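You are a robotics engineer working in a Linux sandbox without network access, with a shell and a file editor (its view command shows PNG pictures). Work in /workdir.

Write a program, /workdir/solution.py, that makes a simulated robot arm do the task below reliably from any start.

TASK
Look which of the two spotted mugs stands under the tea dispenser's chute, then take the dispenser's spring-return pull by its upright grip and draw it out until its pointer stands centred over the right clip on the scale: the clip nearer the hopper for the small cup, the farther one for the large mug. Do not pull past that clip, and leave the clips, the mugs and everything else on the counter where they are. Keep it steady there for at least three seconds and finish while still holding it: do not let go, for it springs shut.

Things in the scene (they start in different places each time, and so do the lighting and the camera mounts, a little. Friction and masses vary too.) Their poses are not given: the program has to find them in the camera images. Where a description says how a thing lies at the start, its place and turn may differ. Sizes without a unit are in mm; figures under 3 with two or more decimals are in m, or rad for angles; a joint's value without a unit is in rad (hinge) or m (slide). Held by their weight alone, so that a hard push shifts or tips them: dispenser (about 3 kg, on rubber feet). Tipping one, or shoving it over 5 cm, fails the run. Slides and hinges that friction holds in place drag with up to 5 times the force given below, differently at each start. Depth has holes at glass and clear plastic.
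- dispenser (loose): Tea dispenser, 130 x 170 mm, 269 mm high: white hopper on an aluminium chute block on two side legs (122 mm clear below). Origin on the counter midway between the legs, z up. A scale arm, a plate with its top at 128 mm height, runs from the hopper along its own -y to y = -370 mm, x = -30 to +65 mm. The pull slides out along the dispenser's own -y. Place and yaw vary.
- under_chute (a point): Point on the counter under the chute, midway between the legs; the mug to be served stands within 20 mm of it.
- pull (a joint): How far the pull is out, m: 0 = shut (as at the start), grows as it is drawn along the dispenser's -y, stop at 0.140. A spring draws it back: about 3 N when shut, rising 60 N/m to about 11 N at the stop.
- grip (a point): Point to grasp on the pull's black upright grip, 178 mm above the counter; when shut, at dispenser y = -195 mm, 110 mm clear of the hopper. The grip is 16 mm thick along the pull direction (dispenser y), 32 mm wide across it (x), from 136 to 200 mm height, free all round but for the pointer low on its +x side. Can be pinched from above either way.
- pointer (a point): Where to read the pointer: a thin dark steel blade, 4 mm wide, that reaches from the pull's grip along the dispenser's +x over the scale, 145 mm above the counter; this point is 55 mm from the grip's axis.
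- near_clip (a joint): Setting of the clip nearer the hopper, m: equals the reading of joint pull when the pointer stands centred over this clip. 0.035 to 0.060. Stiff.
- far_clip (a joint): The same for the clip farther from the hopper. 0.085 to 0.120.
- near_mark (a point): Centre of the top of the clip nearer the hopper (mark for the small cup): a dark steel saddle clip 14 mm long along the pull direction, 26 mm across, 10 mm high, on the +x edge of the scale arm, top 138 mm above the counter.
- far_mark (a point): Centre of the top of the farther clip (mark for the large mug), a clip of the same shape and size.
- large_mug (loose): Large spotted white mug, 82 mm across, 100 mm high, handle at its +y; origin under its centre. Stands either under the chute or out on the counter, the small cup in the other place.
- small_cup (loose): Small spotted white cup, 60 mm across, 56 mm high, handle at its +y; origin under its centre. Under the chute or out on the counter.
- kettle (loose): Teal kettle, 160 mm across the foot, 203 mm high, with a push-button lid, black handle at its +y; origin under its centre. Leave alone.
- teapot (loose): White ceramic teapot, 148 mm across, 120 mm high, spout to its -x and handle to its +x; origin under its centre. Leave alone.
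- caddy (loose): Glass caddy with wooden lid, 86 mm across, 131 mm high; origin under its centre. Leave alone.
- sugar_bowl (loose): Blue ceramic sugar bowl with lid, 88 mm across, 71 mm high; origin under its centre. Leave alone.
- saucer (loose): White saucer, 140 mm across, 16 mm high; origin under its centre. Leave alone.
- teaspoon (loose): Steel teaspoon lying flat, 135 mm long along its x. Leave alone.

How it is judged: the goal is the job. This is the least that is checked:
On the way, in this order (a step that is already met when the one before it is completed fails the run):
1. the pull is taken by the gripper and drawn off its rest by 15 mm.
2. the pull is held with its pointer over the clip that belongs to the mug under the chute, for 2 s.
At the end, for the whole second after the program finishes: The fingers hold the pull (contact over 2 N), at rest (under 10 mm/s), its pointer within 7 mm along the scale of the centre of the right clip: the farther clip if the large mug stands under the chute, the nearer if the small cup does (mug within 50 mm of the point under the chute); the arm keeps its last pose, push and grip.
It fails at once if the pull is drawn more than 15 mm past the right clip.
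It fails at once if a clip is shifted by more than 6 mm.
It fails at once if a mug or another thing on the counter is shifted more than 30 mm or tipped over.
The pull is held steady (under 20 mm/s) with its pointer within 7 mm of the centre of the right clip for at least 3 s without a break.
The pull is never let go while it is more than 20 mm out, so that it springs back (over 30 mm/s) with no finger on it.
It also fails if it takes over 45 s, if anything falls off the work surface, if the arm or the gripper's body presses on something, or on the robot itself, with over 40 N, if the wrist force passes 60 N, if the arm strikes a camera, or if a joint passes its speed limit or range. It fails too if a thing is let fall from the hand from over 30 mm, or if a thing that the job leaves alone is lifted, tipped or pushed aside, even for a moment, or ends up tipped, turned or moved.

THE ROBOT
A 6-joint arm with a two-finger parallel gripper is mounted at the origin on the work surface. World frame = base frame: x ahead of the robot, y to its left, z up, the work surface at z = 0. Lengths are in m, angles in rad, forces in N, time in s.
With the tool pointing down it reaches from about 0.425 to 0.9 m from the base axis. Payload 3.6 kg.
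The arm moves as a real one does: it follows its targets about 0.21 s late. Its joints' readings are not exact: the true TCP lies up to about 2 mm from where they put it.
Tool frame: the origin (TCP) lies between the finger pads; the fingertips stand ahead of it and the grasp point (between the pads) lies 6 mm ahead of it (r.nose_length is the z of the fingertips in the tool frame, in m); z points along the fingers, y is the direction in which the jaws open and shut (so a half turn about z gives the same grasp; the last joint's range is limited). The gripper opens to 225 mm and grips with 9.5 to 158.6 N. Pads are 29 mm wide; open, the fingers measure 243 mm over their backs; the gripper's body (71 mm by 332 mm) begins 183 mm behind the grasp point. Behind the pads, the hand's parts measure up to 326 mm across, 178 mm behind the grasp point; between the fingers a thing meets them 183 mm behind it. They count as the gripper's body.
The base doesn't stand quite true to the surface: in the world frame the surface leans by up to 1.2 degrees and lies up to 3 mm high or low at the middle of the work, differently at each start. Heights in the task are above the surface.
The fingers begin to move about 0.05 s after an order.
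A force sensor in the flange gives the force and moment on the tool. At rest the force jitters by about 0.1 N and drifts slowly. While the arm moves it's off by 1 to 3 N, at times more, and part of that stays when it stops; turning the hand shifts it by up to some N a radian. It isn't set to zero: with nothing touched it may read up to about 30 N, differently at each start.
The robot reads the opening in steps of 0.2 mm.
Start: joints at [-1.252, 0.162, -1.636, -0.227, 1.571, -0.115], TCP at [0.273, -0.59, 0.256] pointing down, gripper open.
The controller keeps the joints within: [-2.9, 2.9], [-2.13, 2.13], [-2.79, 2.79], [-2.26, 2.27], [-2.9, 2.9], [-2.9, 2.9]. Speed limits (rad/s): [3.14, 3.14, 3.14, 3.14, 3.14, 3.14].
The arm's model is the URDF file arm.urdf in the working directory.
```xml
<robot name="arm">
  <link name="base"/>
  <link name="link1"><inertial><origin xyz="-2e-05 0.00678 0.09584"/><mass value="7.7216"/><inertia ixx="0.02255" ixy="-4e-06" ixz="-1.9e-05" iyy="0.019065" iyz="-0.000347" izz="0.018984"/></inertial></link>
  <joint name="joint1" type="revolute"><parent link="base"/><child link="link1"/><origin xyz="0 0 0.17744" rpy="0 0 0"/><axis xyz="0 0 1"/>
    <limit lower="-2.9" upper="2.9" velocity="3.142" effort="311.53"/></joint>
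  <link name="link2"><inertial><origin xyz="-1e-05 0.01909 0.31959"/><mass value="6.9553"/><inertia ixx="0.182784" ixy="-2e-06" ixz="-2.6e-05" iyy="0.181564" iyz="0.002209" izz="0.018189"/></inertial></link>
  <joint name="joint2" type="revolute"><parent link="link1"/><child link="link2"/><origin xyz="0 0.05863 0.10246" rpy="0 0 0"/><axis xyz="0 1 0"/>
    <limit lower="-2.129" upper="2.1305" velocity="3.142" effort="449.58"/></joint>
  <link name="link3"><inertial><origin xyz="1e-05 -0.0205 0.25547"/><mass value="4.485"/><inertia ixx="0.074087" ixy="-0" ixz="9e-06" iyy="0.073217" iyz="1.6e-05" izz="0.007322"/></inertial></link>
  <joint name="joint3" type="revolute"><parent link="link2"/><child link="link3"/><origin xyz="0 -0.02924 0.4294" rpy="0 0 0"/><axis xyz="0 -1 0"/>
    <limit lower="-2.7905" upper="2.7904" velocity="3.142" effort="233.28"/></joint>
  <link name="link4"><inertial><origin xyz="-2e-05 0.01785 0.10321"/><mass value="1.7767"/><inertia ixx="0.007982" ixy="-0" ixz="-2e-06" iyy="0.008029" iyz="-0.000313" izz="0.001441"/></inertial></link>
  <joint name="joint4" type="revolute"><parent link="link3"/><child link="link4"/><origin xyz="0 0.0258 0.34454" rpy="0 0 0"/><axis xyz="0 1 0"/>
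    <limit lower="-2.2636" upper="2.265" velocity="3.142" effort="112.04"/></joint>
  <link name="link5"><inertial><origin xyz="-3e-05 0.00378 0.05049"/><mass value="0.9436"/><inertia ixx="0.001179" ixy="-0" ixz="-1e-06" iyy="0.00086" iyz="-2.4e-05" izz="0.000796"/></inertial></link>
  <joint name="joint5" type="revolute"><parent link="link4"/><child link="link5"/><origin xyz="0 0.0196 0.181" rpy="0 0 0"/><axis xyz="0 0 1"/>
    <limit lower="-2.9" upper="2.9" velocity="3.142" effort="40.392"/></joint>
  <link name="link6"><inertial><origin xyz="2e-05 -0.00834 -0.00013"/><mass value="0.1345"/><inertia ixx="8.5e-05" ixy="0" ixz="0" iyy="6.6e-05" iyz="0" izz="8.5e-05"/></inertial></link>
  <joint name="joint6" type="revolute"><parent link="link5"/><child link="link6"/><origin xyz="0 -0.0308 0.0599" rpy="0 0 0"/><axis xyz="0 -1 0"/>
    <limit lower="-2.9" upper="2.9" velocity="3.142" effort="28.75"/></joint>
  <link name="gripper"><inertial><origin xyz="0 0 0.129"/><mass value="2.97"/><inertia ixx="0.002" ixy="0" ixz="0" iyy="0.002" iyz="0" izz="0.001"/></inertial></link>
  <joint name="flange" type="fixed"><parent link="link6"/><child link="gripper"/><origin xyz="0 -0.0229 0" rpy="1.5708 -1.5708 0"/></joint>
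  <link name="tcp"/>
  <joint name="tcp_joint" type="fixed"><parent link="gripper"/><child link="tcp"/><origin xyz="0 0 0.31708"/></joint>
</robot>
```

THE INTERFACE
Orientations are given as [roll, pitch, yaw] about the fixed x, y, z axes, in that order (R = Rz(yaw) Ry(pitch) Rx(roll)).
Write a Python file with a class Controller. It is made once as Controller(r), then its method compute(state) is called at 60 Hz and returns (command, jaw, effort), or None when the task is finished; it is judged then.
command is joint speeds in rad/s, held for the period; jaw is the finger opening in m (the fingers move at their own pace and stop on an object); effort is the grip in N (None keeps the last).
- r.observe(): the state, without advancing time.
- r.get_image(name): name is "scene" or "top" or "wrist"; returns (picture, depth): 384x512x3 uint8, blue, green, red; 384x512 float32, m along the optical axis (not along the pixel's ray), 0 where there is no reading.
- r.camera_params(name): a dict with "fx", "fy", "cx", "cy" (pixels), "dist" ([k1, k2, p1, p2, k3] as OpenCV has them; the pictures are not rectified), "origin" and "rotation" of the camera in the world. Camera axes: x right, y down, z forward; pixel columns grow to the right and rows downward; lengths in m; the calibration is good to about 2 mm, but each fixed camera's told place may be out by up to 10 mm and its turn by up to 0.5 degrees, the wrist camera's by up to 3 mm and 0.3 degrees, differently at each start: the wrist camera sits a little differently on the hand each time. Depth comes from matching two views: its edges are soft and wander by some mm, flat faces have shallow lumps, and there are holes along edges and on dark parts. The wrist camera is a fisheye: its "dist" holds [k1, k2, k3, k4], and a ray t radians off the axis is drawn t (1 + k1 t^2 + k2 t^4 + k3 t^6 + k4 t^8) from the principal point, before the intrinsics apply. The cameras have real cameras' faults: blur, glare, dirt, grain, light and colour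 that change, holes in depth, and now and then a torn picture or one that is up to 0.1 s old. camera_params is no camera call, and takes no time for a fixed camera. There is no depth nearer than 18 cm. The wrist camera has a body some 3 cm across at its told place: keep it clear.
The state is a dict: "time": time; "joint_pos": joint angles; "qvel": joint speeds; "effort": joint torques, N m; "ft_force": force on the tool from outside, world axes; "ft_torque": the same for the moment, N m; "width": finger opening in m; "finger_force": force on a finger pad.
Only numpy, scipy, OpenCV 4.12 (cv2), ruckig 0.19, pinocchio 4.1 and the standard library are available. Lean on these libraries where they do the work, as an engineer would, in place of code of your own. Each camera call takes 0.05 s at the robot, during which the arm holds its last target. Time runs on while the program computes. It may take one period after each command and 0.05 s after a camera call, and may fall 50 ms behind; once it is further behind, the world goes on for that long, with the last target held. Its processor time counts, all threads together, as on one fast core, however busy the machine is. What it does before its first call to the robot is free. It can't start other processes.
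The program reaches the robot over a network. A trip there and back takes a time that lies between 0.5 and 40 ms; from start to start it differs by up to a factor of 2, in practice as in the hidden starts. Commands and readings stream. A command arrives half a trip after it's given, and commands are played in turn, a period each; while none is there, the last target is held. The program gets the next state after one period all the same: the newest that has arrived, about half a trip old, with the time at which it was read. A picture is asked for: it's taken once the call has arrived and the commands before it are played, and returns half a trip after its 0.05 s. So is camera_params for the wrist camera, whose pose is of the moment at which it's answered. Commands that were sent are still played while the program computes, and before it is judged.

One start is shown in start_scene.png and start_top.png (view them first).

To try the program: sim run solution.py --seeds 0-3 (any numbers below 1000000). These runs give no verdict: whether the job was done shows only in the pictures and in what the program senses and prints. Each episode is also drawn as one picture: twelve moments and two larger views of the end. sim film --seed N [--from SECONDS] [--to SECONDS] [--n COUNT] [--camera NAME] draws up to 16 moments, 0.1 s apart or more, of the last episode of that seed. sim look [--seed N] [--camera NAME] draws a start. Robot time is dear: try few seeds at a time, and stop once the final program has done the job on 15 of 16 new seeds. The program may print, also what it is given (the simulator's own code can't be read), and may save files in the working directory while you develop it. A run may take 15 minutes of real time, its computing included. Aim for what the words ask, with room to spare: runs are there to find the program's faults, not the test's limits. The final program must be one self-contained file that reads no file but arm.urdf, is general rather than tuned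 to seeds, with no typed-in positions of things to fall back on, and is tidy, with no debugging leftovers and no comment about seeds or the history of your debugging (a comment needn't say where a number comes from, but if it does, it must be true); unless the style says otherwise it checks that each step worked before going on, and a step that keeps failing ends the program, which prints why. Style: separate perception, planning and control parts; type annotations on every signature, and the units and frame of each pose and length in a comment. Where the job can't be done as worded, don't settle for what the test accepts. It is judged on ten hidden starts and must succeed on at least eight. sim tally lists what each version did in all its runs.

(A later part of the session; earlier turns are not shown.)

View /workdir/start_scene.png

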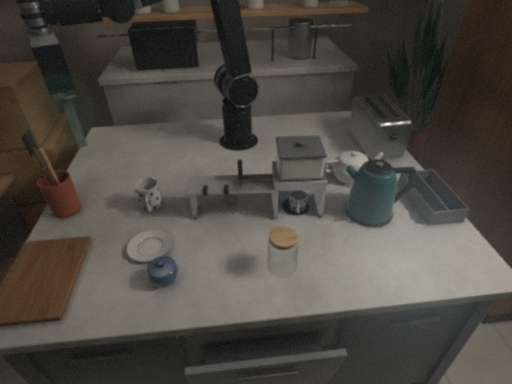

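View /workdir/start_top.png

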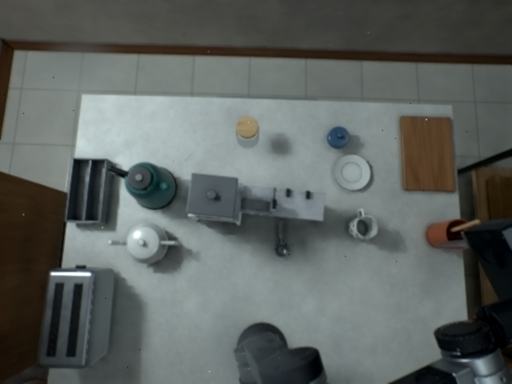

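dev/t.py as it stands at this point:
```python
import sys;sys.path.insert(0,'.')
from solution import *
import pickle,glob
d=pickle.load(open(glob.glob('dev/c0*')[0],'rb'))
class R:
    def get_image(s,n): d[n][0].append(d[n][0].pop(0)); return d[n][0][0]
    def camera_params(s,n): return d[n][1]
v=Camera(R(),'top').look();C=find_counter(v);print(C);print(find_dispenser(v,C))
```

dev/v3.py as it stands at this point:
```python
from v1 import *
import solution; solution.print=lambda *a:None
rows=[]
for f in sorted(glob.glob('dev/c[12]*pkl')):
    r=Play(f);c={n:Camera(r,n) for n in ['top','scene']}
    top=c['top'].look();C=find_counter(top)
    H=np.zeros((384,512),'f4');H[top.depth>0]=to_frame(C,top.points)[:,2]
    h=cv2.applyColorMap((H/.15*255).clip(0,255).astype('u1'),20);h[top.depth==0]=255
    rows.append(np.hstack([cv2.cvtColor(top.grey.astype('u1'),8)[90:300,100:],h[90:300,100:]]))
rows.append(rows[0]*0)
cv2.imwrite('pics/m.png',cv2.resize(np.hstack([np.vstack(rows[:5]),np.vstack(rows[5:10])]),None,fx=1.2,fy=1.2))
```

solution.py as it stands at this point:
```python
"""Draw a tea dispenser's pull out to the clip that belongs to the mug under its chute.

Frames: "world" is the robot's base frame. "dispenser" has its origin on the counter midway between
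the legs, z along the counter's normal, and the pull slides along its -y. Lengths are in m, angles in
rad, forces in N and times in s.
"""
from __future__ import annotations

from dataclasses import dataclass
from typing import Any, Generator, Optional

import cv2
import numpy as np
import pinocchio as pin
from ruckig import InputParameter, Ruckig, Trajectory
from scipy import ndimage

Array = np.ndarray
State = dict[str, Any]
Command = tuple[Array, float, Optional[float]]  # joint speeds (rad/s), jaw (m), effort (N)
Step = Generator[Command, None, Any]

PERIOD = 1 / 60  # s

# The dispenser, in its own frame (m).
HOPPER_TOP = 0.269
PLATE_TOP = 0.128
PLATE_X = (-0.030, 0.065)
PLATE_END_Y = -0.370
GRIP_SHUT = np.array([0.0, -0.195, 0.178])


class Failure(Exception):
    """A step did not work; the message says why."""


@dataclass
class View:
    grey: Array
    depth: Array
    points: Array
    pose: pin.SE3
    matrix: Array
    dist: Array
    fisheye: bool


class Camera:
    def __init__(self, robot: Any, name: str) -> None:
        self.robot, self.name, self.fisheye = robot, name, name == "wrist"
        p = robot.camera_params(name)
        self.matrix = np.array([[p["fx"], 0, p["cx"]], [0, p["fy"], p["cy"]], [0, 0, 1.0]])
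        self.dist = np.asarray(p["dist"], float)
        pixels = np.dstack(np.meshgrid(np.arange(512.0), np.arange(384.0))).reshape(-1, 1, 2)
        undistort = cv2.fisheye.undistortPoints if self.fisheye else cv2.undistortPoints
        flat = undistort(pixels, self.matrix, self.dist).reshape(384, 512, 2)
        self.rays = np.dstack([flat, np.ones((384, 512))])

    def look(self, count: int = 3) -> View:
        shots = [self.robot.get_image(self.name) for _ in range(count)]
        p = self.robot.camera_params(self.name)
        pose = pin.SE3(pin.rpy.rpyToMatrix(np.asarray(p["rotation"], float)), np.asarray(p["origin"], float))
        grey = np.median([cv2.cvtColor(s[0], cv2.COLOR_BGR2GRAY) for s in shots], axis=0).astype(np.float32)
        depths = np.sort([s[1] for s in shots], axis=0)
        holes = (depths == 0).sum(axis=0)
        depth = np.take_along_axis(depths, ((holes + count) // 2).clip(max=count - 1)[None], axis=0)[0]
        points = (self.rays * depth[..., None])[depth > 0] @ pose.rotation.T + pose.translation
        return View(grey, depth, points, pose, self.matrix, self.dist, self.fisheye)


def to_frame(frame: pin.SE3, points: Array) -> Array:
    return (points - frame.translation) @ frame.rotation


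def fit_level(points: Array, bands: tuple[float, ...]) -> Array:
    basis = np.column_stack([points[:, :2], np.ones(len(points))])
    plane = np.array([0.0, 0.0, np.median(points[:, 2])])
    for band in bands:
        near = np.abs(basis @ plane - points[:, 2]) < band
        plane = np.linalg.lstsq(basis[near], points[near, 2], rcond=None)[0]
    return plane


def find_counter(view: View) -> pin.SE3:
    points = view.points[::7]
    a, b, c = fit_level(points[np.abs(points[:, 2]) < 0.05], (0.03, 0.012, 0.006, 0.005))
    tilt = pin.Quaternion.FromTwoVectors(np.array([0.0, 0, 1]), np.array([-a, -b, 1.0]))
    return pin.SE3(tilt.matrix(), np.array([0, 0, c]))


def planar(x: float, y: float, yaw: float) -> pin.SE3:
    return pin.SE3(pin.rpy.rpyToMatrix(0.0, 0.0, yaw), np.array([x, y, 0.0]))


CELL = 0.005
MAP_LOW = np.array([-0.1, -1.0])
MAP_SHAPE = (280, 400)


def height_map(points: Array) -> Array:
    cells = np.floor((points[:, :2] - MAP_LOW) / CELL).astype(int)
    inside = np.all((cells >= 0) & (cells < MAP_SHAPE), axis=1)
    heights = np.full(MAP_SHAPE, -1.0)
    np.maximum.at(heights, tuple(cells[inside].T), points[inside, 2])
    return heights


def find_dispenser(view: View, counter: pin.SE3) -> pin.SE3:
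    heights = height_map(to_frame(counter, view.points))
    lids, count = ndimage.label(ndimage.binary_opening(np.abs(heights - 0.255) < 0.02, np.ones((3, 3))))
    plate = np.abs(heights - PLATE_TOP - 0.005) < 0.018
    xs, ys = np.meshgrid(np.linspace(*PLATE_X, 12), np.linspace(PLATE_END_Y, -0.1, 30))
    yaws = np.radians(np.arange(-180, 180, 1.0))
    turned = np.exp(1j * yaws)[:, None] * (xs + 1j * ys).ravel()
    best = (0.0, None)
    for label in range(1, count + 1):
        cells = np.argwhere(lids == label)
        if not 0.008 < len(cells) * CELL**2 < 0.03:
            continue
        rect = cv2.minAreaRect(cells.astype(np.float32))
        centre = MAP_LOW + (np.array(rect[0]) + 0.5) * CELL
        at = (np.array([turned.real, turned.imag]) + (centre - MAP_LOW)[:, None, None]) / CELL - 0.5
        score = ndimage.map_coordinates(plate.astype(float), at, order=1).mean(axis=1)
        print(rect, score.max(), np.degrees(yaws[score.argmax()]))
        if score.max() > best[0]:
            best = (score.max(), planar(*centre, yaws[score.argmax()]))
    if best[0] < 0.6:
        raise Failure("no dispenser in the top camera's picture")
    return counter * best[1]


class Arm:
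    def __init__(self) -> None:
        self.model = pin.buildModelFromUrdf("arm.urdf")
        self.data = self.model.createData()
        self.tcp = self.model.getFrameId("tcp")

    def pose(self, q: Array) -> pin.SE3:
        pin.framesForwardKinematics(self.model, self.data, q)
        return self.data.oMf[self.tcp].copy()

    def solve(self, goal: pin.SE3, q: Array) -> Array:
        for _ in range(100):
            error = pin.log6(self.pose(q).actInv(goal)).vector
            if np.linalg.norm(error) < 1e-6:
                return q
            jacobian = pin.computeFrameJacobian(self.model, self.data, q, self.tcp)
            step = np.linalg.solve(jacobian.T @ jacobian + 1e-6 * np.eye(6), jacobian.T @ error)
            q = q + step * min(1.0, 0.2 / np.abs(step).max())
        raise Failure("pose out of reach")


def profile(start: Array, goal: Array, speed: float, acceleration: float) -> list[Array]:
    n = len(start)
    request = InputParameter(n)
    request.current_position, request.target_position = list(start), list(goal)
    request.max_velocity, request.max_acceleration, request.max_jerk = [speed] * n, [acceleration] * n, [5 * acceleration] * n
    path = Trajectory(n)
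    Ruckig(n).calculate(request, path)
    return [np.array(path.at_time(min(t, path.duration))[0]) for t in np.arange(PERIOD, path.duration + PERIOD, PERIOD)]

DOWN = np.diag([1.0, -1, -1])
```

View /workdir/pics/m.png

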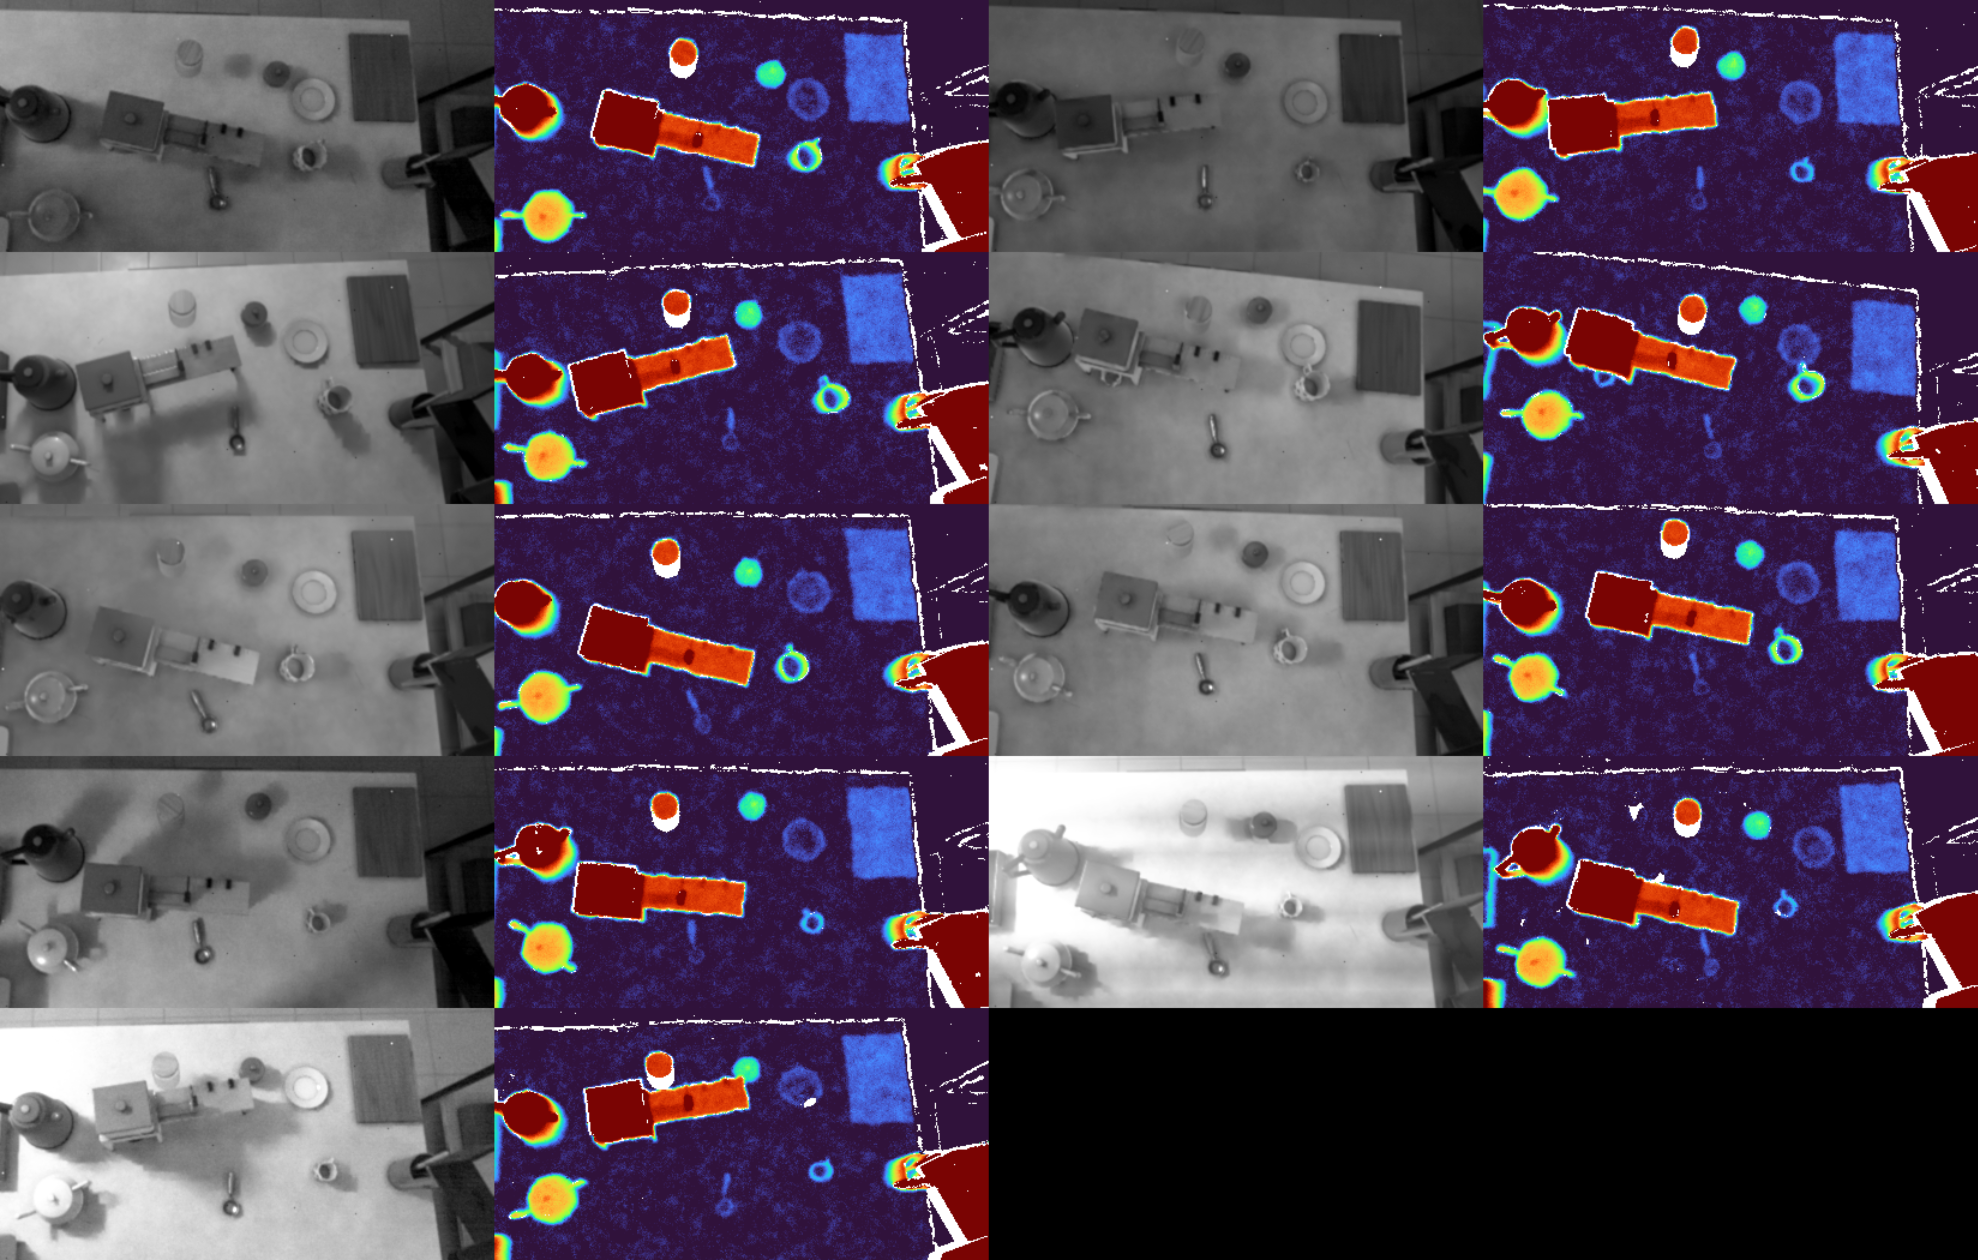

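```bash
cd /workdir; cat > solution.py <<'E'
"""Draw a tea dispenser's pull out to the clip that belongs to the mug under its chute, and hold it.

The fixed cameras find the dispenser and tell the mugs apart. The hand then pinches the grip from
above, jaws along the pull, which puts the wrist camera over the scale. Pointer and clip are read in
one and the same picture, so errors of the camera's mount and of the arm drop out of their distance.

Frames: "world" is the robot's base frame. "counter" has z = 0 on the work surface. "dispenser" has
its origin on the counter midway between the legs, z up, and the pull slides out along its -y.
Lengths are in m, angles in rad, forces in N and times in s.
"""
from __future__ import annotations

from dataclasses import dataclass
from typing import Any, Callable, Generator, Optional

import cv2
import numpy as np
import pinocchio as pin
from ruckig import InputParameter, Ruckig, Trajectory
from scipy import ndimage, optimize

Array = np.ndarray
State = dict[str, Any]
Command = tuple[Array, float, float]  # joint speeds (rad/s), jaw opening (m), grip (N)
Step = Generator[Command, None, Any]

PERIOD = 1 / 60  # s


class Failure(Exception):
    """A step did not work; the message says why."""


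@dataclass(frozen=True)
class Mark:
    """A dark raised bar lying across the scale. Lengths in m, dispenser frame."""

    name: str
    width: float  # along y
    top: float  # z of its top
    strip: tuple[float, float]  # x range in which it is read
    travel: tuple[float, float]  # how far it can be from the shut pointer, along -y


# The dispenser; lengths in m, dispenser frame.
LID_HEIGHTS = (0.235, 0.275)
PLATE_TOP = 0.128
PLATE_X = (-0.030, 0.065)
PLATE_Y = (-0.370, -0.100)  # the part that is clear of the hopper
GRIP_Y = -0.195  # grip and pointer when shut
GRIP_Z = 0.178
GRIP_THICKNESS = 0.016
POINTER = Mark("pointer", 0.004, 0.145, (0.023, 0.035), (0.0, 0.140))
NEAR_CLIP = Mark("near clip", 0.014, 0.138, (0.046, 0.061), (0.035, 0.060))
FAR_CLIP = Mark("far clip", 0.014, 0.138, (0.046, 0.061), (0.085, 0.120))
SMALL_CUP, LARGE_MUG = "small cup", "large mug"
CLIP_FOR = {SMALL_CUP: NEAR_CLIP, LARGE_MUG: FAR_CLIP}


# ---------------------------------------------------------------------------------------------------
# Perception
# ---------------------------------------------------------------------------------------------------

MAP_CELL = 0.005  # m
MAP_CORNER = np.array([-0.1, -1.0])  # m, counter frame; the map spans the arm's reach
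MAP_SHAPE = (280, 400)
SAMPLE = 0.00025  # m between samples along the scale


def to_frame(frame: pin.SE3, points: Array) -> Array:
    """Express world points (m) in a frame whose world pose is given."""
    return (points - frame.translation) @ frame.rotation


def shifted(x: float, y: float, z: float, yaw: float = 0.0) -> pin.SE3:
    """A move by x, y, z (m) and a turn about z (rad), in the frame that it is multiplied on to."""
    return pin.SE3(pin.rpy.rpyToMatrix(0.0, 0.0, yaw), np.array([x, y, z]))


@dataclass
class View:
    """What a camera saw."""

    camera: Camera
    pose: pin.SE3  # of the camera in the world, m
    grey: Array
    cloud: Array  # world point of each pixel, m; NaN where there is no depth

    def points(self, frame: pin.SE3) -> Array:
        """All measured points (m) in the given frame."""
        return to_frame(frame, self.cloud[np.isfinite(self.cloud[..., 2])])

    def rectify(self, frame: pin.SE3, xs: Array, ys: Array, z: float) -> tuple[Array, Array]:
        """Brightness and measured height seen towards the grid xs by ys at height z (m, given frame)."""
        grid = np.stack(np.meshgrid(xs, ys, [z], indexing="ij"), axis=-1).reshape(-1, 3)
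        pixels = self.camera.project(to_frame(frame.actInv(self.pose), grid))
        pixels = pixels.reshape(len(xs), len(ys), 2).astype(np.float32)
        cloud = cv2.remap(self.cloud, pixels, None, cv2.INTER_NEAREST, borderValue=(np.nan,) * 3)
        return cv2.remap(self.grey, pixels, None, cv2.INTER_LINEAR), to_frame(frame, cloud)[..., 2]


class Camera:
    """One of the robot's depth cameras, with its lens model."""

    def __init__(self, robot: Any, name: str) -> None:
        self.robot, self.name, self.fisheye = robot, name, name == "wrist"
        told = robot.camera_params(name)
        self.matrix = np.array([[told["fx"], 0, told["cx"]], [0, told["fy"], told["cy"]], [0, 0, 1.0]])
        self.dist = np.asarray(told["dist"], float)
        pixels = np.dstack(np.meshgrid(np.arange(512.0), np.arange(384.0))).reshape(-1, 1, 2)
        undistort = cv2.fisheye.undistortPoints if self.fisheye else cv2.undistortPoints
        flat = undistort(pixels, self.matrix, self.dist).reshape(384, 512, 2)
        self.rays = np.dstack([flat, np.ones((384, 512))])

    def project(self, points: Array) -> Array:
        """Pixels of points (m, camera frame)."""
        project = cv2.fisheye.projectPoints if self.fisheye else cv2.projectPoints
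        return project(points[:, None], np.zeros(3), np.zeros(3), self.matrix, self.dist)[0]

    def look(self) -> View:
        """The median of three pictures, which outvotes a torn one. The arm must be at rest."""
        pictures, depths = zip(*(self.robot.get_image(self.name) for _ in range(3)))
        told = self.robot.camera_params(self.name)
        pose = pin.SE3(pin.rpy.rpyToMatrix(np.array(told["rotation"])), np.array(told["origin"]))
        grey = np.sort([cv2.cvtColor(p, cv2.COLOR_BGR2GRAY) for p in pictures], axis=0)[1]
        _, middle, farthest = np.sort(depths, axis=0)
        depth = np.where(middle > 0, middle, np.where(farthest > 0, farthest, np.nan))
        cloud = (self.rays * depth[..., None]) @ pose.rotation.T + pose.translation
        return View(self, pose, grey.astype(np.float32), cloud.astype(np.float32))


def level(view: View, frame: pin.SE3) -> pin.SE3:
    """Tilt and lift a frame that lies roughly on the counter on to the counter as this view has it."""
    points = view.points(frame)[::7]
    points = points[np.abs(points[:, 2]) < 0.05]
    if len(points) < 1000:
        raise Failure(f"the {view.camera.name} camera does not show the counter")
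    basis = np.column_stack([points[:, :2], np.ones(len(points))])
    plane = np.array([0.0, 0.0, np.median(points[:, 2])])
    for band in (0.03, 0.012, 0.006, 0.004):
        near = np.abs(basis @ plane - points[:, 2]) < band
        plane = np.linalg.lstsq(basis[near], points[near, 2], rcond=None)[0]
    tilt = pin.Quaternion.FromTwoVectors(np.array([0.0, 0.0, 1.0]), np.append(-plane[:2], 1.0))
    return frame * pin.SE3(tilt.matrix(), np.array([0.0, 0.0, plane[2]]))


def height_map(points: Array) -> Array:
    """Greatest height (m) in each map cell, from points in the counter frame."""
    cells = np.floor((points[:, :2] - MAP_CORNER) / MAP_CELL).astype(int)
    inside = np.all((cells >= 0) & (cells < MAP_SHAPE), axis=1)
    heights = np.full(MAP_SHAPE, -1.0)
    np.maximum.at(heights, tuple(cells[inside].T), points[inside, 2])
    return np.where(heights < -0.5, ndimage.grey_closing(heights, 3), heights)


def find_dispenser(heights: Array) -> pin.SE3:
    """Rough pose of the dispenser in the counter frame: a lid with the scale plate running from it."""
    at_lid_height = (heights > LID_HEIGHTS[0]) & (heights < LID_HEIGHTS[1])
    lids, count = ndimage.label(ndimage.binary_opening(at_lid_height, np.ones((3, 3))))
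    at_plate_height = (np.abs(heights - PLATE_TOP - 0.005) < 0.018).astype(float)
    xs, ys = np.meshgrid(np.linspace(*PLATE_X, 12), np.linspace(*PLATE_Y, 30))
    yaws = np.radians(np.arange(-180.0, 180.0))
    turned = np.exp(1j * yaws)[:, None] * (xs + 1j * ys).ravel()
    plates = np.array([turned.real, turned.imag]) / MAP_CELL  # cells from the lid's centre, per yaw
    best_cover, best_pose = 0.0, pin.SE3.Identity()
    for label in range(1, count + 1):
        cells = np.argwhere(lids == label)
        if not 0.008 < len(cells) * MAP_CELL**2 < 0.03:
            continue
        centre = np.array(cv2.minAreaRect(cells.astype(np.float32))[0])
        cover = ndimage.map_coordinates(at_plate_height, plates + centre[:, None, None], order=1).mean(axis=1)
        if cover.max() > best_cover:
            x, y = MAP_CORNER + (centre + 0.5) * MAP_CELL
            best_cover, best_pose = cover.max(), shifted(x, y, 0.0, yaws[cover.argmax()])
    if best_cover < 0.55:
        raise Failure("the top camera does not show the dispenser")
    return best_pose


def find_spare_mug(heights: Array, dispenser: pin.SE3) -> Optional[str]:
    """Which mug stands out on the counter, as a lone hollow ring. The pose is in the counter frame."""
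    blobs, _ = ndimage.label(heights > 0.02, np.ones((3, 3)))
    found = set()
    for label, box in enumerate(ndimage.find_objects(blobs), start=1):
        cells = np.argwhere(blobs[box] == label) + [box[0].start, box[1].start]
        if len(cells) < 30:
            continue
        tops = heights[tuple(cells.T)]
        rim = np.percentile(tops, 90)
        centre = cells[tops > 0.6 * rim].mean(axis=0)
        radii = np.linalg.norm(cells - centre, axis=1) * MAP_CELL
        row, column = np.round(centre).astype(int)
        hollow = np.median(heights[row - 1:row + 2, column - 1:column + 2]) < 0.6 * rim
        clear = np.linalg.norm(MAP_CORNER + centre * MAP_CELL - dispenser.translation[:2]) > 0.12
        if not (hollow and clear):
            continue
        radius = np.median(radii)
        if 0.068 < rim < 0.110 and 0.030 < radius < 0.048:
            found.add(LARGE_MUG)
        elif 0.026 < rim < 0.060 and 0.020 < radius < 0.034:
            found.add(SMALL_CUP)
    return found.pop() if len(found) == 1 else None


def find_mug_under_chute(scene: View, dispenser: pin.SE3) -> Optional[str]:
    """Which mug shows between the legs: only the large one has a wall above the small one's rim."""
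    frame = level(scene, dispenser)
    x, y, z = scene.points(frame).T
    between_legs = (np.abs(x) < 0.1) & (np.abs(y) < 0.03)
    pixel_area = (np.linalg.norm(scene.pose.translation - frame.translation) / scene.camera.matrix[0, 0]) ** 2
    upper_wall = pixel_area * np.count_nonzero(between_legs & (z > 0.062) & (z < 0.090))  # m^2
    lower_wall = pixel_area * np.count_nonzero(between_legs & (z > 0.015) & (z < 0.056))  # m^2
    if upper_wall > 6e-4:
        return LARGE_MUG
    return SMALL_CUP if upper_wall < 3e-4 and lower_wall > 4e-4 else None


def survey(top: View, scene: View) -> tuple[pin.SE3, str]:
    """Rough world pose of the dispenser (m), and the mug that stands under its chute."""
    counter = level(top, pin.SE3.Identity())
    heights = height_map(top.points(counter))
    on_counter = find_dispenser(heights)
    dispenser = counter * on_counter
    seen, spare = find_mug_under_chute(scene, dispenser), find_spare_mug(heights, on_counter)
    if seen == spare:
        raise Failure(f"cannot tell the mugs apart (under the chute: {seen}, out on the counter: {spare})")
    return dispenser, seen or (SMALL_CUP if spare == LARGE_MUG else LARGE_MUG)


def align_to_plate(view: View, dispenser: pin.SE3) -> pin.SE3:
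    """Correct all of the dispenser's world pose but its y, from the scale plate's top and long edges."""
    frame = level(view, dispenser)
    x, y, z = view.points(frame).T
    on_plate = (x > PLATE_X[0]) & (x < PLATE_X[1]) & (y > PLATE_Y[0]) & (y < GRIP_Y) & (np.abs(z - PLATE_TOP) < 0.02)
    if on_plate.sum() < 1000:
        raise Failure("the wrist camera does not show the scale")
    frame = frame * shifted(0.0, 0.0, np.median(z[on_plate]) - PLATE_TOP)

    middle, half_width = np.mean(PLATE_X), np.ptp(PLATE_X) / 2
    outward = np.arange(0.0, half_width + 0.035, 0.0005)
    ys = np.arange(PLATE_Y[0] + 0.025, PLATE_Y[1] - 0.015, 0.002)
    edges = []  # rows of side (+1 or -1), x, y
    for side in (-1, 1):
        beyond = view.rectify(frame, middle + side * outward, ys, PLATE_TOP)[1] < PLATE_TOP - 0.03
        edge = np.column_stack([np.full(len(ys), side), middle + side * outward[beyond.argmax(axis=0)], ys])
        edges.append(edge[beyond.any(axis=0)])
    sides, edge_x, edge_y = np.vstack(edges).T

    def misfit(line: Array) -> Array:
        return line[0] + line[1] * (edge_y - GRIP_Y) + line[2] * sides - edge_x

    fit = optimize.least_squares(misfit, [middle, 0.0, half_width], loss="soft_l1", f_scale=0.001)
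    fit = optimize.least_squares(misfit, fit.x, loss="cauchy", f_scale=0.001)
    if np.count_nonzero(np.abs(fit.fun) < 0.002) < len(ys) or abs(fit.x[2] - half_width) > 0.005:
        raise Failure("the scale's edges are not clear in the wrist camera's picture")
    return frame * shifted(fit.x[0], GRIP_Y, 0.0, -np.arctan(fit.x[1])) * shifted(-middle, -GRIP_Y, 0.0)


def read_mark(view: View, dispenser: pin.SE3, mark: Mark, expected: float, reach: float) -> float:
    """The y of a mark's centre, looked for within reach of the expected y (m, dispenser frame).

    Being both raised and dark tells the mark from shadows and scale lines; its two edges in the
    picture, which are sharper than those in the depth, then give its centre.
    """
    ys = expected + np.arange(-reach - 0.03, reach + 0.03, SAMPLE)
    grey, heights = view.rectify(dispenser, np.arange(*mark.strip, 0.001), ys, mark.top)
    raised = np.clip((heights - PLATE_TOP) / (mark.top - PLATE_TOP), 0.0, 1.0)
    raised = np.nan_to_num(raised, nan=0.5).mean(axis=0)
    dark = -np.log(grey.mean(axis=0) + 1.0)

    def at(profile: Array, offset: float) -> Array:
        return np.interp(ys + offset, ys, profile)

    def contrast(profile: Array) -> Array:
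        inside = ndimage.uniform_filter1d(profile, round(0.75 * mark.width / SAMPLE))
        flanks = ndimage.uniform_filter1d(profile, round(0.004 / SAMPLE))
        beside = mark.width / 2 + 0.004
        return inside - (at(flanks, -beside) + at(flanks, beside)) / 2

    score = np.where(np.abs(ys - expected) <= reach, contrast(raised) + np.minimum(contrast(dark), 0.3), 0.0)
    if score.max() < 0.4:
        raise Failure(f"the wrist camera does not show the {mark.name}")
    slope = ndimage.gaussian_filter1d(dark, 0.0007 / SAMPLE, order=1)
    edges = at(slope, -mark.width / 2) - at(slope, mark.width / 2)
    return float(ys[np.where(np.abs(ys - ys[score.argmax()]) < 0.003, edges, -np.inf).argmax()])


def locate_shut_pull(view: View, dispenser: pin.SE3) -> pin.SE3:
    """Correct the dispenser's world pose from a wrist view of the scale with the pull shut."""
    frame = align_to_plate(view, dispenser)
    return frame * shifted(0.0, read_mark(view, frame, POINTER, GRIP_Y, 0.03) - GRIP_Y, 0.0)


def read_setting(view: View, dispenser: pin.SE3, clip: Mark) -> float:
    """How far (m) the pull is out when its pointer stands over the clip."""
    reach = np.ptp(clip.travel) / 2 + 0.005
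    return GRIP_Y - read_mark(view, dispenser, clip, GRIP_Y - np.mean(clip.travel), reach)


def read_gap(view: View, dispenser: pin.SE3, clip: Mark, setting: float, drawn: float) -> float:
    """How far (m) the pointer is short of the clip's centre, with the hand drawn out by so much (m)."""
    pointer_y = read_mark(view, dispenser, POINTER, GRIP_Y - drawn, 0.012)
    return pointer_y - read_mark(view, dispenser, clip, GRIP_Y - setting, 0.008)


# ---------------------------------------------------------------------------------------------------
# Planning
# ---------------------------------------------------------------------------------------------------

JAWS_ALONG_PULL = np.diag([1.0, -1.0, -1.0])  # tool in the dispenser frame: down, camera on the +x side
GRASP_AHEAD = 0.006  # m from the TCP to the grasp point, along tool z
JOINT_MARGIN = 0.02  # rad


def hand_pose(dispenser: pin.SE3, drawn: float, height: float = GRIP_Z) -> pin.SE3:
    """World TCP pose with the grasp point at a height (m) on the axis of the grip when drawn out (m)."""
    return dispenser * pin.SE3(JAWS_ALONG_PULL, np.array([0.0, GRIP_Y - drawn, height + GRASP_AHEAD]))


def profile(start: Array, goal: Array, speed: float, acceleration: float) -> list[Array]:
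    """A jerk-limited move from rest to rest, one sample a period, in the units of start and goal."""
    size = len(start)
    request, path = InputParameter(size), Trajectory(size)
    request.current_position, request.target_position = list(start), list(goal)
    request.max_velocity, request.max_acceleration = [speed] * size, [acceleration] * size
    request.max_jerk = [5 * acceleration] * size
    Ruckig(size).calculate(request, path)
    times = np.minimum(np.arange(PERIOD, path.duration + PERIOD, PERIOD), path.duration)
    return [np.array(path.at_time(t)[0]) for t in times]


class Planner:
    """Kinematics and joint paths. Poses are of the TCP in the world (m); joint angles are in rad."""

    def __init__(self) -> None:
        self.model = pin.buildModelFromUrdf("arm.urdf")
        self.data = self.model.createData()
        self.tcp = self.model.getFrameId("tcp")

    def pose(self, q: Array) -> pin.SE3:
        pin.framesForwardKinematics(self.model, self.data, q)
        return self.data.oMf[self.tcp].copy()

    def solve(self, goal: pin.SE3, q: Array) -> Array:
        """Joint angles for a pose, on the same branch as q."""
        low, high = self.model.lowerPositionLimit + JOINT_MARGIN, self.model.upperPositionLimit - JOINT_MARGIN
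        for _ in range(100):
            error = pin.log6(self.pose(q).actInv(goal)).vector
            if np.linalg.norm(error) < 1e-6:
                return q
            jacobian = pin.computeFrameJacobian(self.model, self.data, q, self.tcp)
            step = np.linalg.solve(jacobian.T @ jacobian + 1e-6 * np.eye(6), jacobian.T @ error)
            q = np.clip(q + step * min(1.0, 0.2 / np.abs(step).max()), low, high)
        raise Failure(f"the arm cannot reach {np.round(goal.translation, 3)}")

    def swing(self, q: Array, goal: pin.SE3) -> list[Array]:
        """A quick move in joint space."""
        return profile(q, self.solve(goal, q), speed=1.0, acceleration=2.0)

    def line(self, q: Array, goal: pin.SE3, speed: float) -> list[Array]:
        """A straight move at up to the given speed (m/s)."""
        start = self.pose(q)
        way = start.actInv(goal)
        length = max(np.linalg.norm(way.translation), 0.2 * np.linalg.norm(pin.log3(way.rotation)), 1e-4)
        path = []
        for (along,) in profile(np.zeros(1), np.array([length]), speed, 3 * speed):
            q = self.solve(pin.SE3.Interpolate(start, goal, along / length), q)
            path.append(q)
        return path


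# ---------------------------------------------------------------------------------------------------
# Control
# ---------------------------------------------------------------------------------------------------

TRAVEL_Z = 0.40  # m, TCP in the world: clear of all that stands on the counter
LOOK_HEIGHTS = (0.30, 0.235)  # m, grasp point above the counter
JAW_OPEN = 0.06  # m
JAW_SPEED = 0.05  # m/s
GRIP_FORCE = 30.0  # N
GRASP_LEAD = 0.003  # m along -y: a closing finger then nudges the pull out, not the dispenser aside
STOP_SHORT = 0.003  # m left for the trimming moves after the long draw
CENTRED = 0.001  # m from the clip's centre at which trimming stops
STILL_CENTRED = 0.003  # m from the clip's centre accepted after the hold
HOLD_TIME = 4.0  # s
SETTLE_TIME = 0.6  # s
FREE_FORCE = 12.0  # N of change at the wrist that stops a move through free space
DRAW_FORCE = 30.0  # N of change at the wrist that stops a draw
TRIES = 4


class Controller:
    """Runs the job as a sequence of steps, each yielding one command a period."""

    def __init__(self, r: Any) -> None:
        self.planner = Planner()
        self.top, self.scene, self.wrist = (Camera(r, name) for name in ("top", "scene", "wrist"))
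        self.state: State = r.observe()
        self.target = np.array(self.state["joint_pos"])  # rad, where the commands so far lead
        self.jaw = JAW_OPEN
        self.job = self.run()

    def compute(self, state: State) -> Optional[Command]:
        self.state = state
        try:
            return next(self.job, None)
        except Failure as failure:
            print(f"Stopped: {failure}")
            return None

    def run(self) -> Step:
        dispenser, mug = yield from self.perceive(lambda: survey(self.top.look(), self.scene.look()))
        clip = CLIP_FOR[mug]
        print(f"The {mug} stands under the chute: drawing to the {clip.name}.")
        yield from self.travel(hand_pose(dispenser, GRASP_LEAD, LOOK_HEIGHTS[0]))
        dispenser, setting = yield from self.take_grip(dispenser, clip)
        gap = yield from self.draw_and_hold(dispenser, clip, setting)
        print(f"Holding at {1000 * setting:.1f} mm, pointer {1000 * gap:+.1f} mm short of the clip's centre.")

    def travel(self, goal: pin.SE3) -> Step:
        """Rise, swing across the counter and stop over a world pose (m)."""
        start, end = self.planner.pose(self.target), goal.copy()
        start.translation[2] = end.translation[2] = TRAVEL_Z
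        yield from self.follow(self.planner.line(self.target, start, 0.25))
        yield from self.follow(self.planner.swing(self.target, end))

    def take_grip(self, dispenser: pin.SE3, clip: Mark) -> Step:
        """Measure the scale and pinch the grip. Returns the dispenser's world pose and the setting (m)."""

        def measure() -> tuple[pin.SE3, float]:
            view = self.wrist.look()
            frame = locate_shut_pull(view, dispenser)
            return frame, read_setting(view, frame, clip)

        for _ in range(2):
            for height in LOOK_HEIGHTS:
                if not (yield from self.move(hand_pose(dispenser, GRASP_LEAD, height), 0.15, FREE_FORCE)):
                    raise Failure("the hand met something above the dispenser")
                dispenser, setting = yield from self.perceive(measure)
            if (yield from self.move(hand_pose(dispenser, GRASP_LEAD), 0.06, FREE_FORCE)):
                yield from self.set_jaw(0.0)
                if self.holding():
                    return dispenser, setting
                yield from self.set_jaw(JAW_OPEN)
            rise = shifted(0.0, 0.0, LOOK_HEIGHTS[1] - GRIP_Z) * self.planner.pose(self.target)
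            yield from self.move(rise, 0.1, np.inf)
        raise Failure("could not take hold of the grip")

    def draw_and_hold(self, dispenser: pin.SE3, clip: Mark, setting: float) -> Step:
        """Bring the pointer over the clip and keep it there. Returns the gap (m) that is left."""
        drawn = GRASP_LEAD  # m, the hand's travel along the dispenser's -y

        def measure() -> float:
            return read_gap(self.wrist.look(), dispenser, clip, setting, drawn)

        drawn += (yield from self.perceive(measure)) - STOP_SHORT
        yield from self.draw(hand_pose(dispenser, drawn), 0.04)
        gap = yield from self.perceive(measure)
        for _ in range(2):
            for _ in range(TRIES):
                if abs(gap) <= CENTRED:
                    break
                drawn += gap
                if drawn > setting + 0.010:
                    raise Failure("the pointer does not follow the hand")
                yield from self.draw(hand_pose(dispenser, drawn), 0.01)
                gap = yield from self.perceive(measure)
            yield from self.wait(HOLD_TIME)
            gap = yield from self.perceive(measure)
            if abs(gap) <= STILL_CENTRED and self.holding():
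                return gap
        raise Failure(f"the pointer does not stay over the {clip.name} ({1000 * gap:+.1f} mm)")

    def draw(self, goal: pin.SE3, speed: float) -> Step:
        """Move the held pull with the TCP going to a world pose (m) at a speed (m/s)."""
        if not (yield from self.move(goal, speed, DRAW_FORCE)):
            raise Failure("the pull is jammed")
        if not self.holding():
            raise Failure("the grip slipped out of the fingers")

    def holding(self) -> bool:
        return abs(self.state["width"] - GRIP_THICKNESS) < 0.005 and self.state["finger_force"] > 5.0

    def perceive(self, measure: Callable[[], Any]) -> Step:
        """Take a measurement, with fresh pictures if it fails."""
        for _ in range(TRIES - 1):
            try:
                return measure()
            except Failure:
                yield from self.wait(0.2)
        return measure()

    def move(self, goal: pin.SE3, speed: float, force_limit: float) -> Step:
        """Go straight to a world pose (m) and settle. Returns False if a force (N) stopped it."""
        path = self.planner.line(self.target, goal, speed)
        before = np.array(self.state["ft_force"])
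        for command in self.follow(path + path[-1:] * round(SETTLE_TIME / PERIOD)):
            yield command
            if np.linalg.norm(self.state["ft_force"] - before) > force_limit:
                return False
        return True

    def set_jaw(self, opening: float) -> Step:
        """Bring the fingers gently to an opening (m), or on to what is between them."""
        for jaw in np.linspace(self.jaw, opening, round(abs(opening - self.jaw) / JAW_SPEED / PERIOD) + 2):
            self.jaw = float(jaw)
            yield from self.wait(PERIOD)
        yield from self.wait(0.3)

    def wait(self, duration: float) -> Step:
        yield from self.follow([self.target] * round(duration / PERIOD))

    def follow(self, path: list[Array]) -> Step:
        """Play joint angles (rad), one set a period."""
        for q in path:
            speeds, self.target = (q - self.target) / PERIOD, q
            yield speeds, self.jaw, GRIP_FORCE
E
cat > dev/off.py <<'E'
import sys;sys.path.insert(0,'.')
import pickle,glob,time
src=open('solution.py').read()
src=src.replace("    if upper_wall > 6e-4:","    print('  walls cm2 %.1f %.1f'%(upper_wall*1e4,lower_wall*1e4),end='')\n    if upper_wall > 6e-4:")
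src=src.replace("        if 0.068 < rim","        print('  ring %.3f %.3f'%(rim,radius),end='')\n        if 0.068 < rim")
src=src.replace("    if best_cover < 0.55","    print('cover %.2f'%best_cover,end='')\n    if best_cover < 0.55")
src=src.replace("    return float(ys[np.where","    print('   ',mark.name,'score %.2f raised %.2f dark %.2f coarse %.1f fine %.1f'%(score.max(),contrast(raised)[score.argmax()],contrast(dark)[score.argmax()],1e3*ys[score.argmax()],1e3*ys[np.where(np.abs(ys - ys[score.argmax()]) < 0.003, edges, -np.inf).argmax()]))\n    return float(ys[np.where")
src=src.replace("    if np.count_nonzero(np.abs(fit.fun)","    print('    edges',fit.x.round(4),np.count_nonzero(np.abs(fit.fun) < 0.002),len(ys))\n    if np.count_nonzero(np.abs(fit.fun)")
open('dev/inst.py','w').write(src)
from inst import *
class Play:
    def __init__(s,f): s.log=pickle.load(open(f,'rb'))
    def nxt(s,k,n):
        for i,e in enumerate(s.log):
            if e[:2]==(k,n): return s.log.pop(i)[2]
    def get_image(s,n): return s.nxt('img',n)
    def camera_params(s,n): return s.nxt('par',n)
if __name__=='__main__':
  for f in sorted(glob.glob('dev/c[12]*pkl')):
    r=Play(f);t=time.time()
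    D,m=survey(Camera(r,'top').look(),Camera(r,'scene').look());print(' ->',m,round(time.time()-t,2))
    if 'c1' in f:
        w=Camera(r,'wrist')
        for k in range(2):
            t=time.time();v=w.look();D=locate_shut_pull(v,D);print('  ',D.translation.round(4),np.degrees(pin.rpy.matrixToRpy(D.rotation)).round(2),[round(read_setting(v,D,c),4) for c in (NEAR_CLIP,FAR_CLIP)],time.time()-t)
E
python dev/off.py
```

```text
cover 0.81  walls cm2 1.8 27.3  ring 0.083 0.040 -> small cup 0.12
    edges [0.0066 0.0012 0.0476] 157 115
    pointer score 0.93 raised 0.63 dark 0.38 coarse -203.7 fine -204.7
    near clip score 1.17 raised 0.87 dark 0.48 coarse -246.5 fine -247.2
    far clip score 1.20 raised 0.90 dark 0.48 coarse -293.7 fine -296.0
   [ 0.5277  0.1576 -0.0037] [  0.43  -0.05 -11.07] [0.0522, 0.101] 0.03937172889709473
    edges [0.0171 0.0073 0.0478] 155 115
    pointer score 1.11 raised 0.81 dark 0.53 coarse -194.0 fine -194.0
    near clip score 1.24 raised 0.94 dark 0.50 coarse -246.0 fine -247.7
    far clip score 1.21 raised 0.91 dark 0.51 coarse -294.0 fine -296.2
   [ 0.5289  0.1585 -0.0037] [  0.43  -0.02 -11.49] [0.0527, 0.1012] 0.03813648223876953
cover 0.83  walls cm2 0.4 26.3  ring 0.163 0.017  ring 0.160 0.036  ring 0.083 0.043 -> small cup 0.12
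    edges [0.0156 0.0108 0.0475] 189 115
    pointer score 1.14 raised 0.84 dark 0.69 coarse -213.2 fine -212.7
    near clip score 1.19 raised 0.89 dark 0.67 coarse -249.2 fine -248.7
    far clip score 1.22 raised 0.92 dark 0.61 coarse -289.7 fine -289.2
   [ 0.5212  0.2245 -0.0027] [-0.02  1.09 13.39] [0.0537, 0.0942] 0.041147708892822266
    edges [ 0.0173 -0.0032  0.0477] 160 115
    pointer score 1.16 raised 0.86 dark 0.87 coarse -194.5 fine -194.2
    near clip score 1.24 raised 0.94 dark 0.69 coarse -250.2 fine -249.5
    far clip score 1.22 raised 0.92 dark 0.64 coarse -290.2 fine -290.2
   [ 0.5203  0.225  -0.0026] [-0.02  1.09 13.57] [0.0545, 0.0952] 0.038873910903930664
cover 0.82  walls cm2 0.7 44.0  ring 0.079 0.040 -> small cup 0.11
    edges [ 0.0093 -0.013   0.0476] 164 115
    pointer score 1.08 raised 0.78 dark 0.48 coarse -202.2 fine -202.0
    near clip score 1.17 raised 0.87 dark 0.61 coarse -229.7 fine -230.0
    far clip score 1.19 raised 0.89 dark 0.42 coarse -304.5 fine -304.2
   [0.4985 0.1804 0.0047] [  0.6    0.21 -13.25] [0.035, 0.1092] 0.040062904357910156
    edges [0.0169 0.0061 0.048 ] 162 115
    pointer score 1.20 raised 0.90 dark 0.63 coarse -195.0 fine -195.0
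    near clip score 1.22 raised 0.92 dark 0.64 coarse -229.0 fine -230.5
    far clip score 1.23 raised 0.93 dark 0.57 coarse -303.7 fine -304.5
   [0.4991 0.1804 0.0044] [  0.59   0.22 -13.6 ] [0.0355, 0.1095] 0.038492679595947266
cover 0.85  walls cm2 24.1 19.8  ring 0.554 0.033  ring 0.042 0.028  ring 0.045 0.028 -> large mug 0.12
cover 0.84  walls cm2 15.0 23.9  ring 0.282 0.027  ring 0.043 0.028 -> large mug 0.12
cover 0.81  walls cm2 20.3 18.6  ring 0.041 0.029 -> large mug 0.12
cover 0.80  walls cm2 0.6 8.4  ring 0.059 0.026  ring 0.583 0.040  ring 0.081 0.042 -> small cup 0.12
cover 0.78  walls cm2 0.4 25.6  ring 0.209 0.026  ring 0.080 0.041 -> small cup 0.11
cover 0.82  walls cm2 14.4 19.0  ring 0.573 0.043  ring 0.053 0.088  ring 0.040 0.028 -> large mug 0.12
```

```bash
cd /workdir; cat > dev/t.py <<'E'
import off
from off import *
import inst
s=off.src.replace("print('  ring %.3f %.3f'%(rim,radius),end='')","print('\\n  ring %.3f %.3f'%(rim,radius),len(cells),(MAP_CORNER + centre * MAP_CELL).round(2),radii.std().round(4),len(np.unique(np.floor(np.arctan2(*(cells-centre).T)/np.pi*6))),dispenser.translation.round(2),end='')")
exec(s[s.index('def find_spare_mug'):s.index('def find_mug_under')],inst.__dict__)
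for f in sorted(glob.glob('dev/c[12]*pkl')):
    r=Play(f);D,m=survey(Camera(r,'top').look(),Camera(r,'scene').look());print(m)
E
python dev/t.py | grep "ring 0.0"
```

```text
  ring 0.083 0.040 284 [ 0.47 -0.37] 0.0128 12 [0.54 0.17 0.  ]small cup
  ring 0.083 0.043 353 [ 0.47 -0.43] 0.0124 12 [0.52 0.24 0.  ]small cup
  ring 0.079 0.040 254 [ 0.45 -0.32] 0.0105 12 [0.51 0.18 0.  ]small cup
  ring 0.042 0.028 118 [ 0.44 -0.39] 0.006 12 [0.51 0.21 0.  ]
  ring 0.045 0.028 52 [0.73 0.48] 0.015 7 [0.51 0.21 0.  ]large mug
  ring 0.043 0.028 117 [ 0.44 -0.41] 0.0064 12 [0.61 0.19 0.  ]large mug
  ring 0.041 0.029 115 [ 0.43 -0.41] 0.0067 12 [0.53 0.24 0.  ]large mug
  ring 0.059 0.026 31 [ 0.07 -0.03] 0.0157 7 [0.61 0.23 0.  ]
  ring 0.081 0.042 299 [ 0.58 -0.38] 0.0129 12 [0.61 0.23 0.  ]small cup
  ring 0.080 0.041 295 [ 0.48 -0.34] 0.0119 12 [0.58 0.15 0.  ]small cup
  ring 0.053 0.088 781 [0.54 0.64] 0.0331 12 [0.49 0.21 0.  ]
  ring 0.040 0.028 106 [ 0.48 -0.33] 0.0083 12 [0.49 0.21 0.  ]large mug
```

```bash
cd /workdir; python - <<'E'
s=open('solution.py').read()
s=s.replace("""        clear = np.linalg.norm(MAP""","""        closed = np.count_nonzero(np.histogram(np.arctan2(*(cells - centre).T), 12, (-np.pi, np.pi))[0]) >= 11
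        clear = np.linalg.norm(MAP""").replace("(hollow and clear)","(hollow and closed and clear)")
s=s.replace("ys[score.argmax()]) < 0.003","ys[score.argmax()]) < 0.004")
open('solution.py','w').write(s)
E
sed -i 's/< 0.003, edges/< 0.004, edges/' dev/off.py; python dev/off.py | grep -e '->'
cat > dev/wrap.py <<'E'

import pickle,time
_Base=Controller
class Rec:
    def __init__(s,r): s.r=r; s.log=[]
    def observe(s): return s.r.observe()
    def get_image(s,n): x=s.r.get_image(n); s.log.append(('img',n,x)); return x
    def camera_params(s,n): x=s.r.camera_params(n); s.log.append(('par',n,x)); return x
_rg=read_gap
def read_gap(view,D,clip,setting,drawn):
    g=_rg(view,D,clip,setting,drawn); print('drawn %.1f gap %.2f'%(drawn*1e3,g*1e3)); KEEP['D']=D; KEEP['drawn']=drawn; return g
KEEP={}
class Controller(_Base):
    def __init__(s,r):
        s.rec=Rec(r); super().__init__(s.rec); s.tr=[]
    def compute(s,st):
        c=super().compute(st); s.tr.append((st,s.target))
        if c is None:
            pickle.dump(s.rec.log,open(f'/workdir/dev/r_{int(time.time()*1000)}.pkl','wb'))
            if KEEP: pickle.dump((s.tr,KEEP['D'].homogeneous),open(f'/workdir/dev/tr_{int(time.time()*1000)}.pkl','wb'))
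        return c
E
cat solution.py dev/wrap.py > dev/run2.py; sim run dev/run2.py --seeds 6-9
```

```text
cover 0.81  walls cm2 1.8 27.3  ring 0.083 0.040 -> small cup 0.13
cover 0.83  walls cm2 0.4 26.3  ring 0.160 0.036  ring 0.083 0.043 -> small cup 0.13
cover 0.82  walls cm2 0.7 44.0  ring 0.079 0.040 -> small cup 0.12
cover 0.85  walls cm2 24.1 19.8  ring 0.042 0.028 -> large mug 0.12
cover 0.84  walls cm2 15.0 23.9  ring 0.043 0.028 -> large mug 0.13
cover 0.81  walls cm2 20.3 18.6  ring 0.041 0.029 -> large mug 0.13
cover 0.80  walls cm2 0.6 8.4  ring 0.081 0.042 -> small cup 0.13
cover 0.78  walls cm2 0.4 25.6  ring 0.080 0.041 -> small cup 0.13
cover 0.82  walls cm2 14.4 19.0  ring 0.053 0.088  ring 0.040 0.028 -> large mug 0.12
seed 6: ran (13.32 s, 0.22 s of it while the program computed)
  peaks (forces smoothed over 0.04 s; joint_speed as a share of its limit): {'wrist_N': 31.88, 'joint_speed': 0.32}
  printed:
    The large mug stands under the chute: drawing to the far clip.
    drawn 3.0 gap 107.00
    Stopped: the pull is jammed
seed 7: ran (12.99 s, 0.19 s of it while the program computed)
  peaks (forces smoothed over 0.04 s; joint_speed as a share of its limit): {'wrist_N': 52.06, 'joint_speed': 0.32}
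  printed:
    The small cup stands under the chute: drawing to the near clip.
    drawn 3.0 gap 42.00
    Stopped: the pull is jammed
seed 8: ran (22.84 s, 0.29 s of it while the program computed)
  peaks (forces smoothed over 0.04 s; joint_speed as a share of its limit): {'wrist_N': 26.02, 'joint_speed': 0.32}
  printed:
    The large mug stands under the chute: drawing to the far clip.
    drawn 3.0 gap 110.25
    drawn 110.2 gap 5.75
    drawn 116.0 gap 0.25
    drawn 116.0 gap 0.25
    Holding at 112.7 mm, pointer +0.3 mm short of the clip's centre.
seed 9: ran (24.36 s, 0.31 s of it while the program computed)
  peaks (forces smoothed over 0.04 s; joint_speed as a share of its limit): {'wrist_N': 30.88, 'joint_speed': 0.32}
  printed:
    The large mug stands under the chute: drawing to the far clip.
    drawn 3.0 gap 110.75
    drawn 110.7 gap 5.50
    drawn 116.2 gap 2.25
    drawn 118.5 gap -0.25
    drawn 118.5 gap -0.25
    Holding at 116.5 mm, pointer -0.2 mm short of the clip's centre.
seed 6 drawn, picture: /workdir/pics/film_14_6.png
seed 7 drawn, picture: /workdir/pics/film_14_7.png
seed 8 drawn, picture: /workdir/pics/film_14_8.png
seed 9 drawn, picture: /workdir/pics/film_14_9.png
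4 run
```

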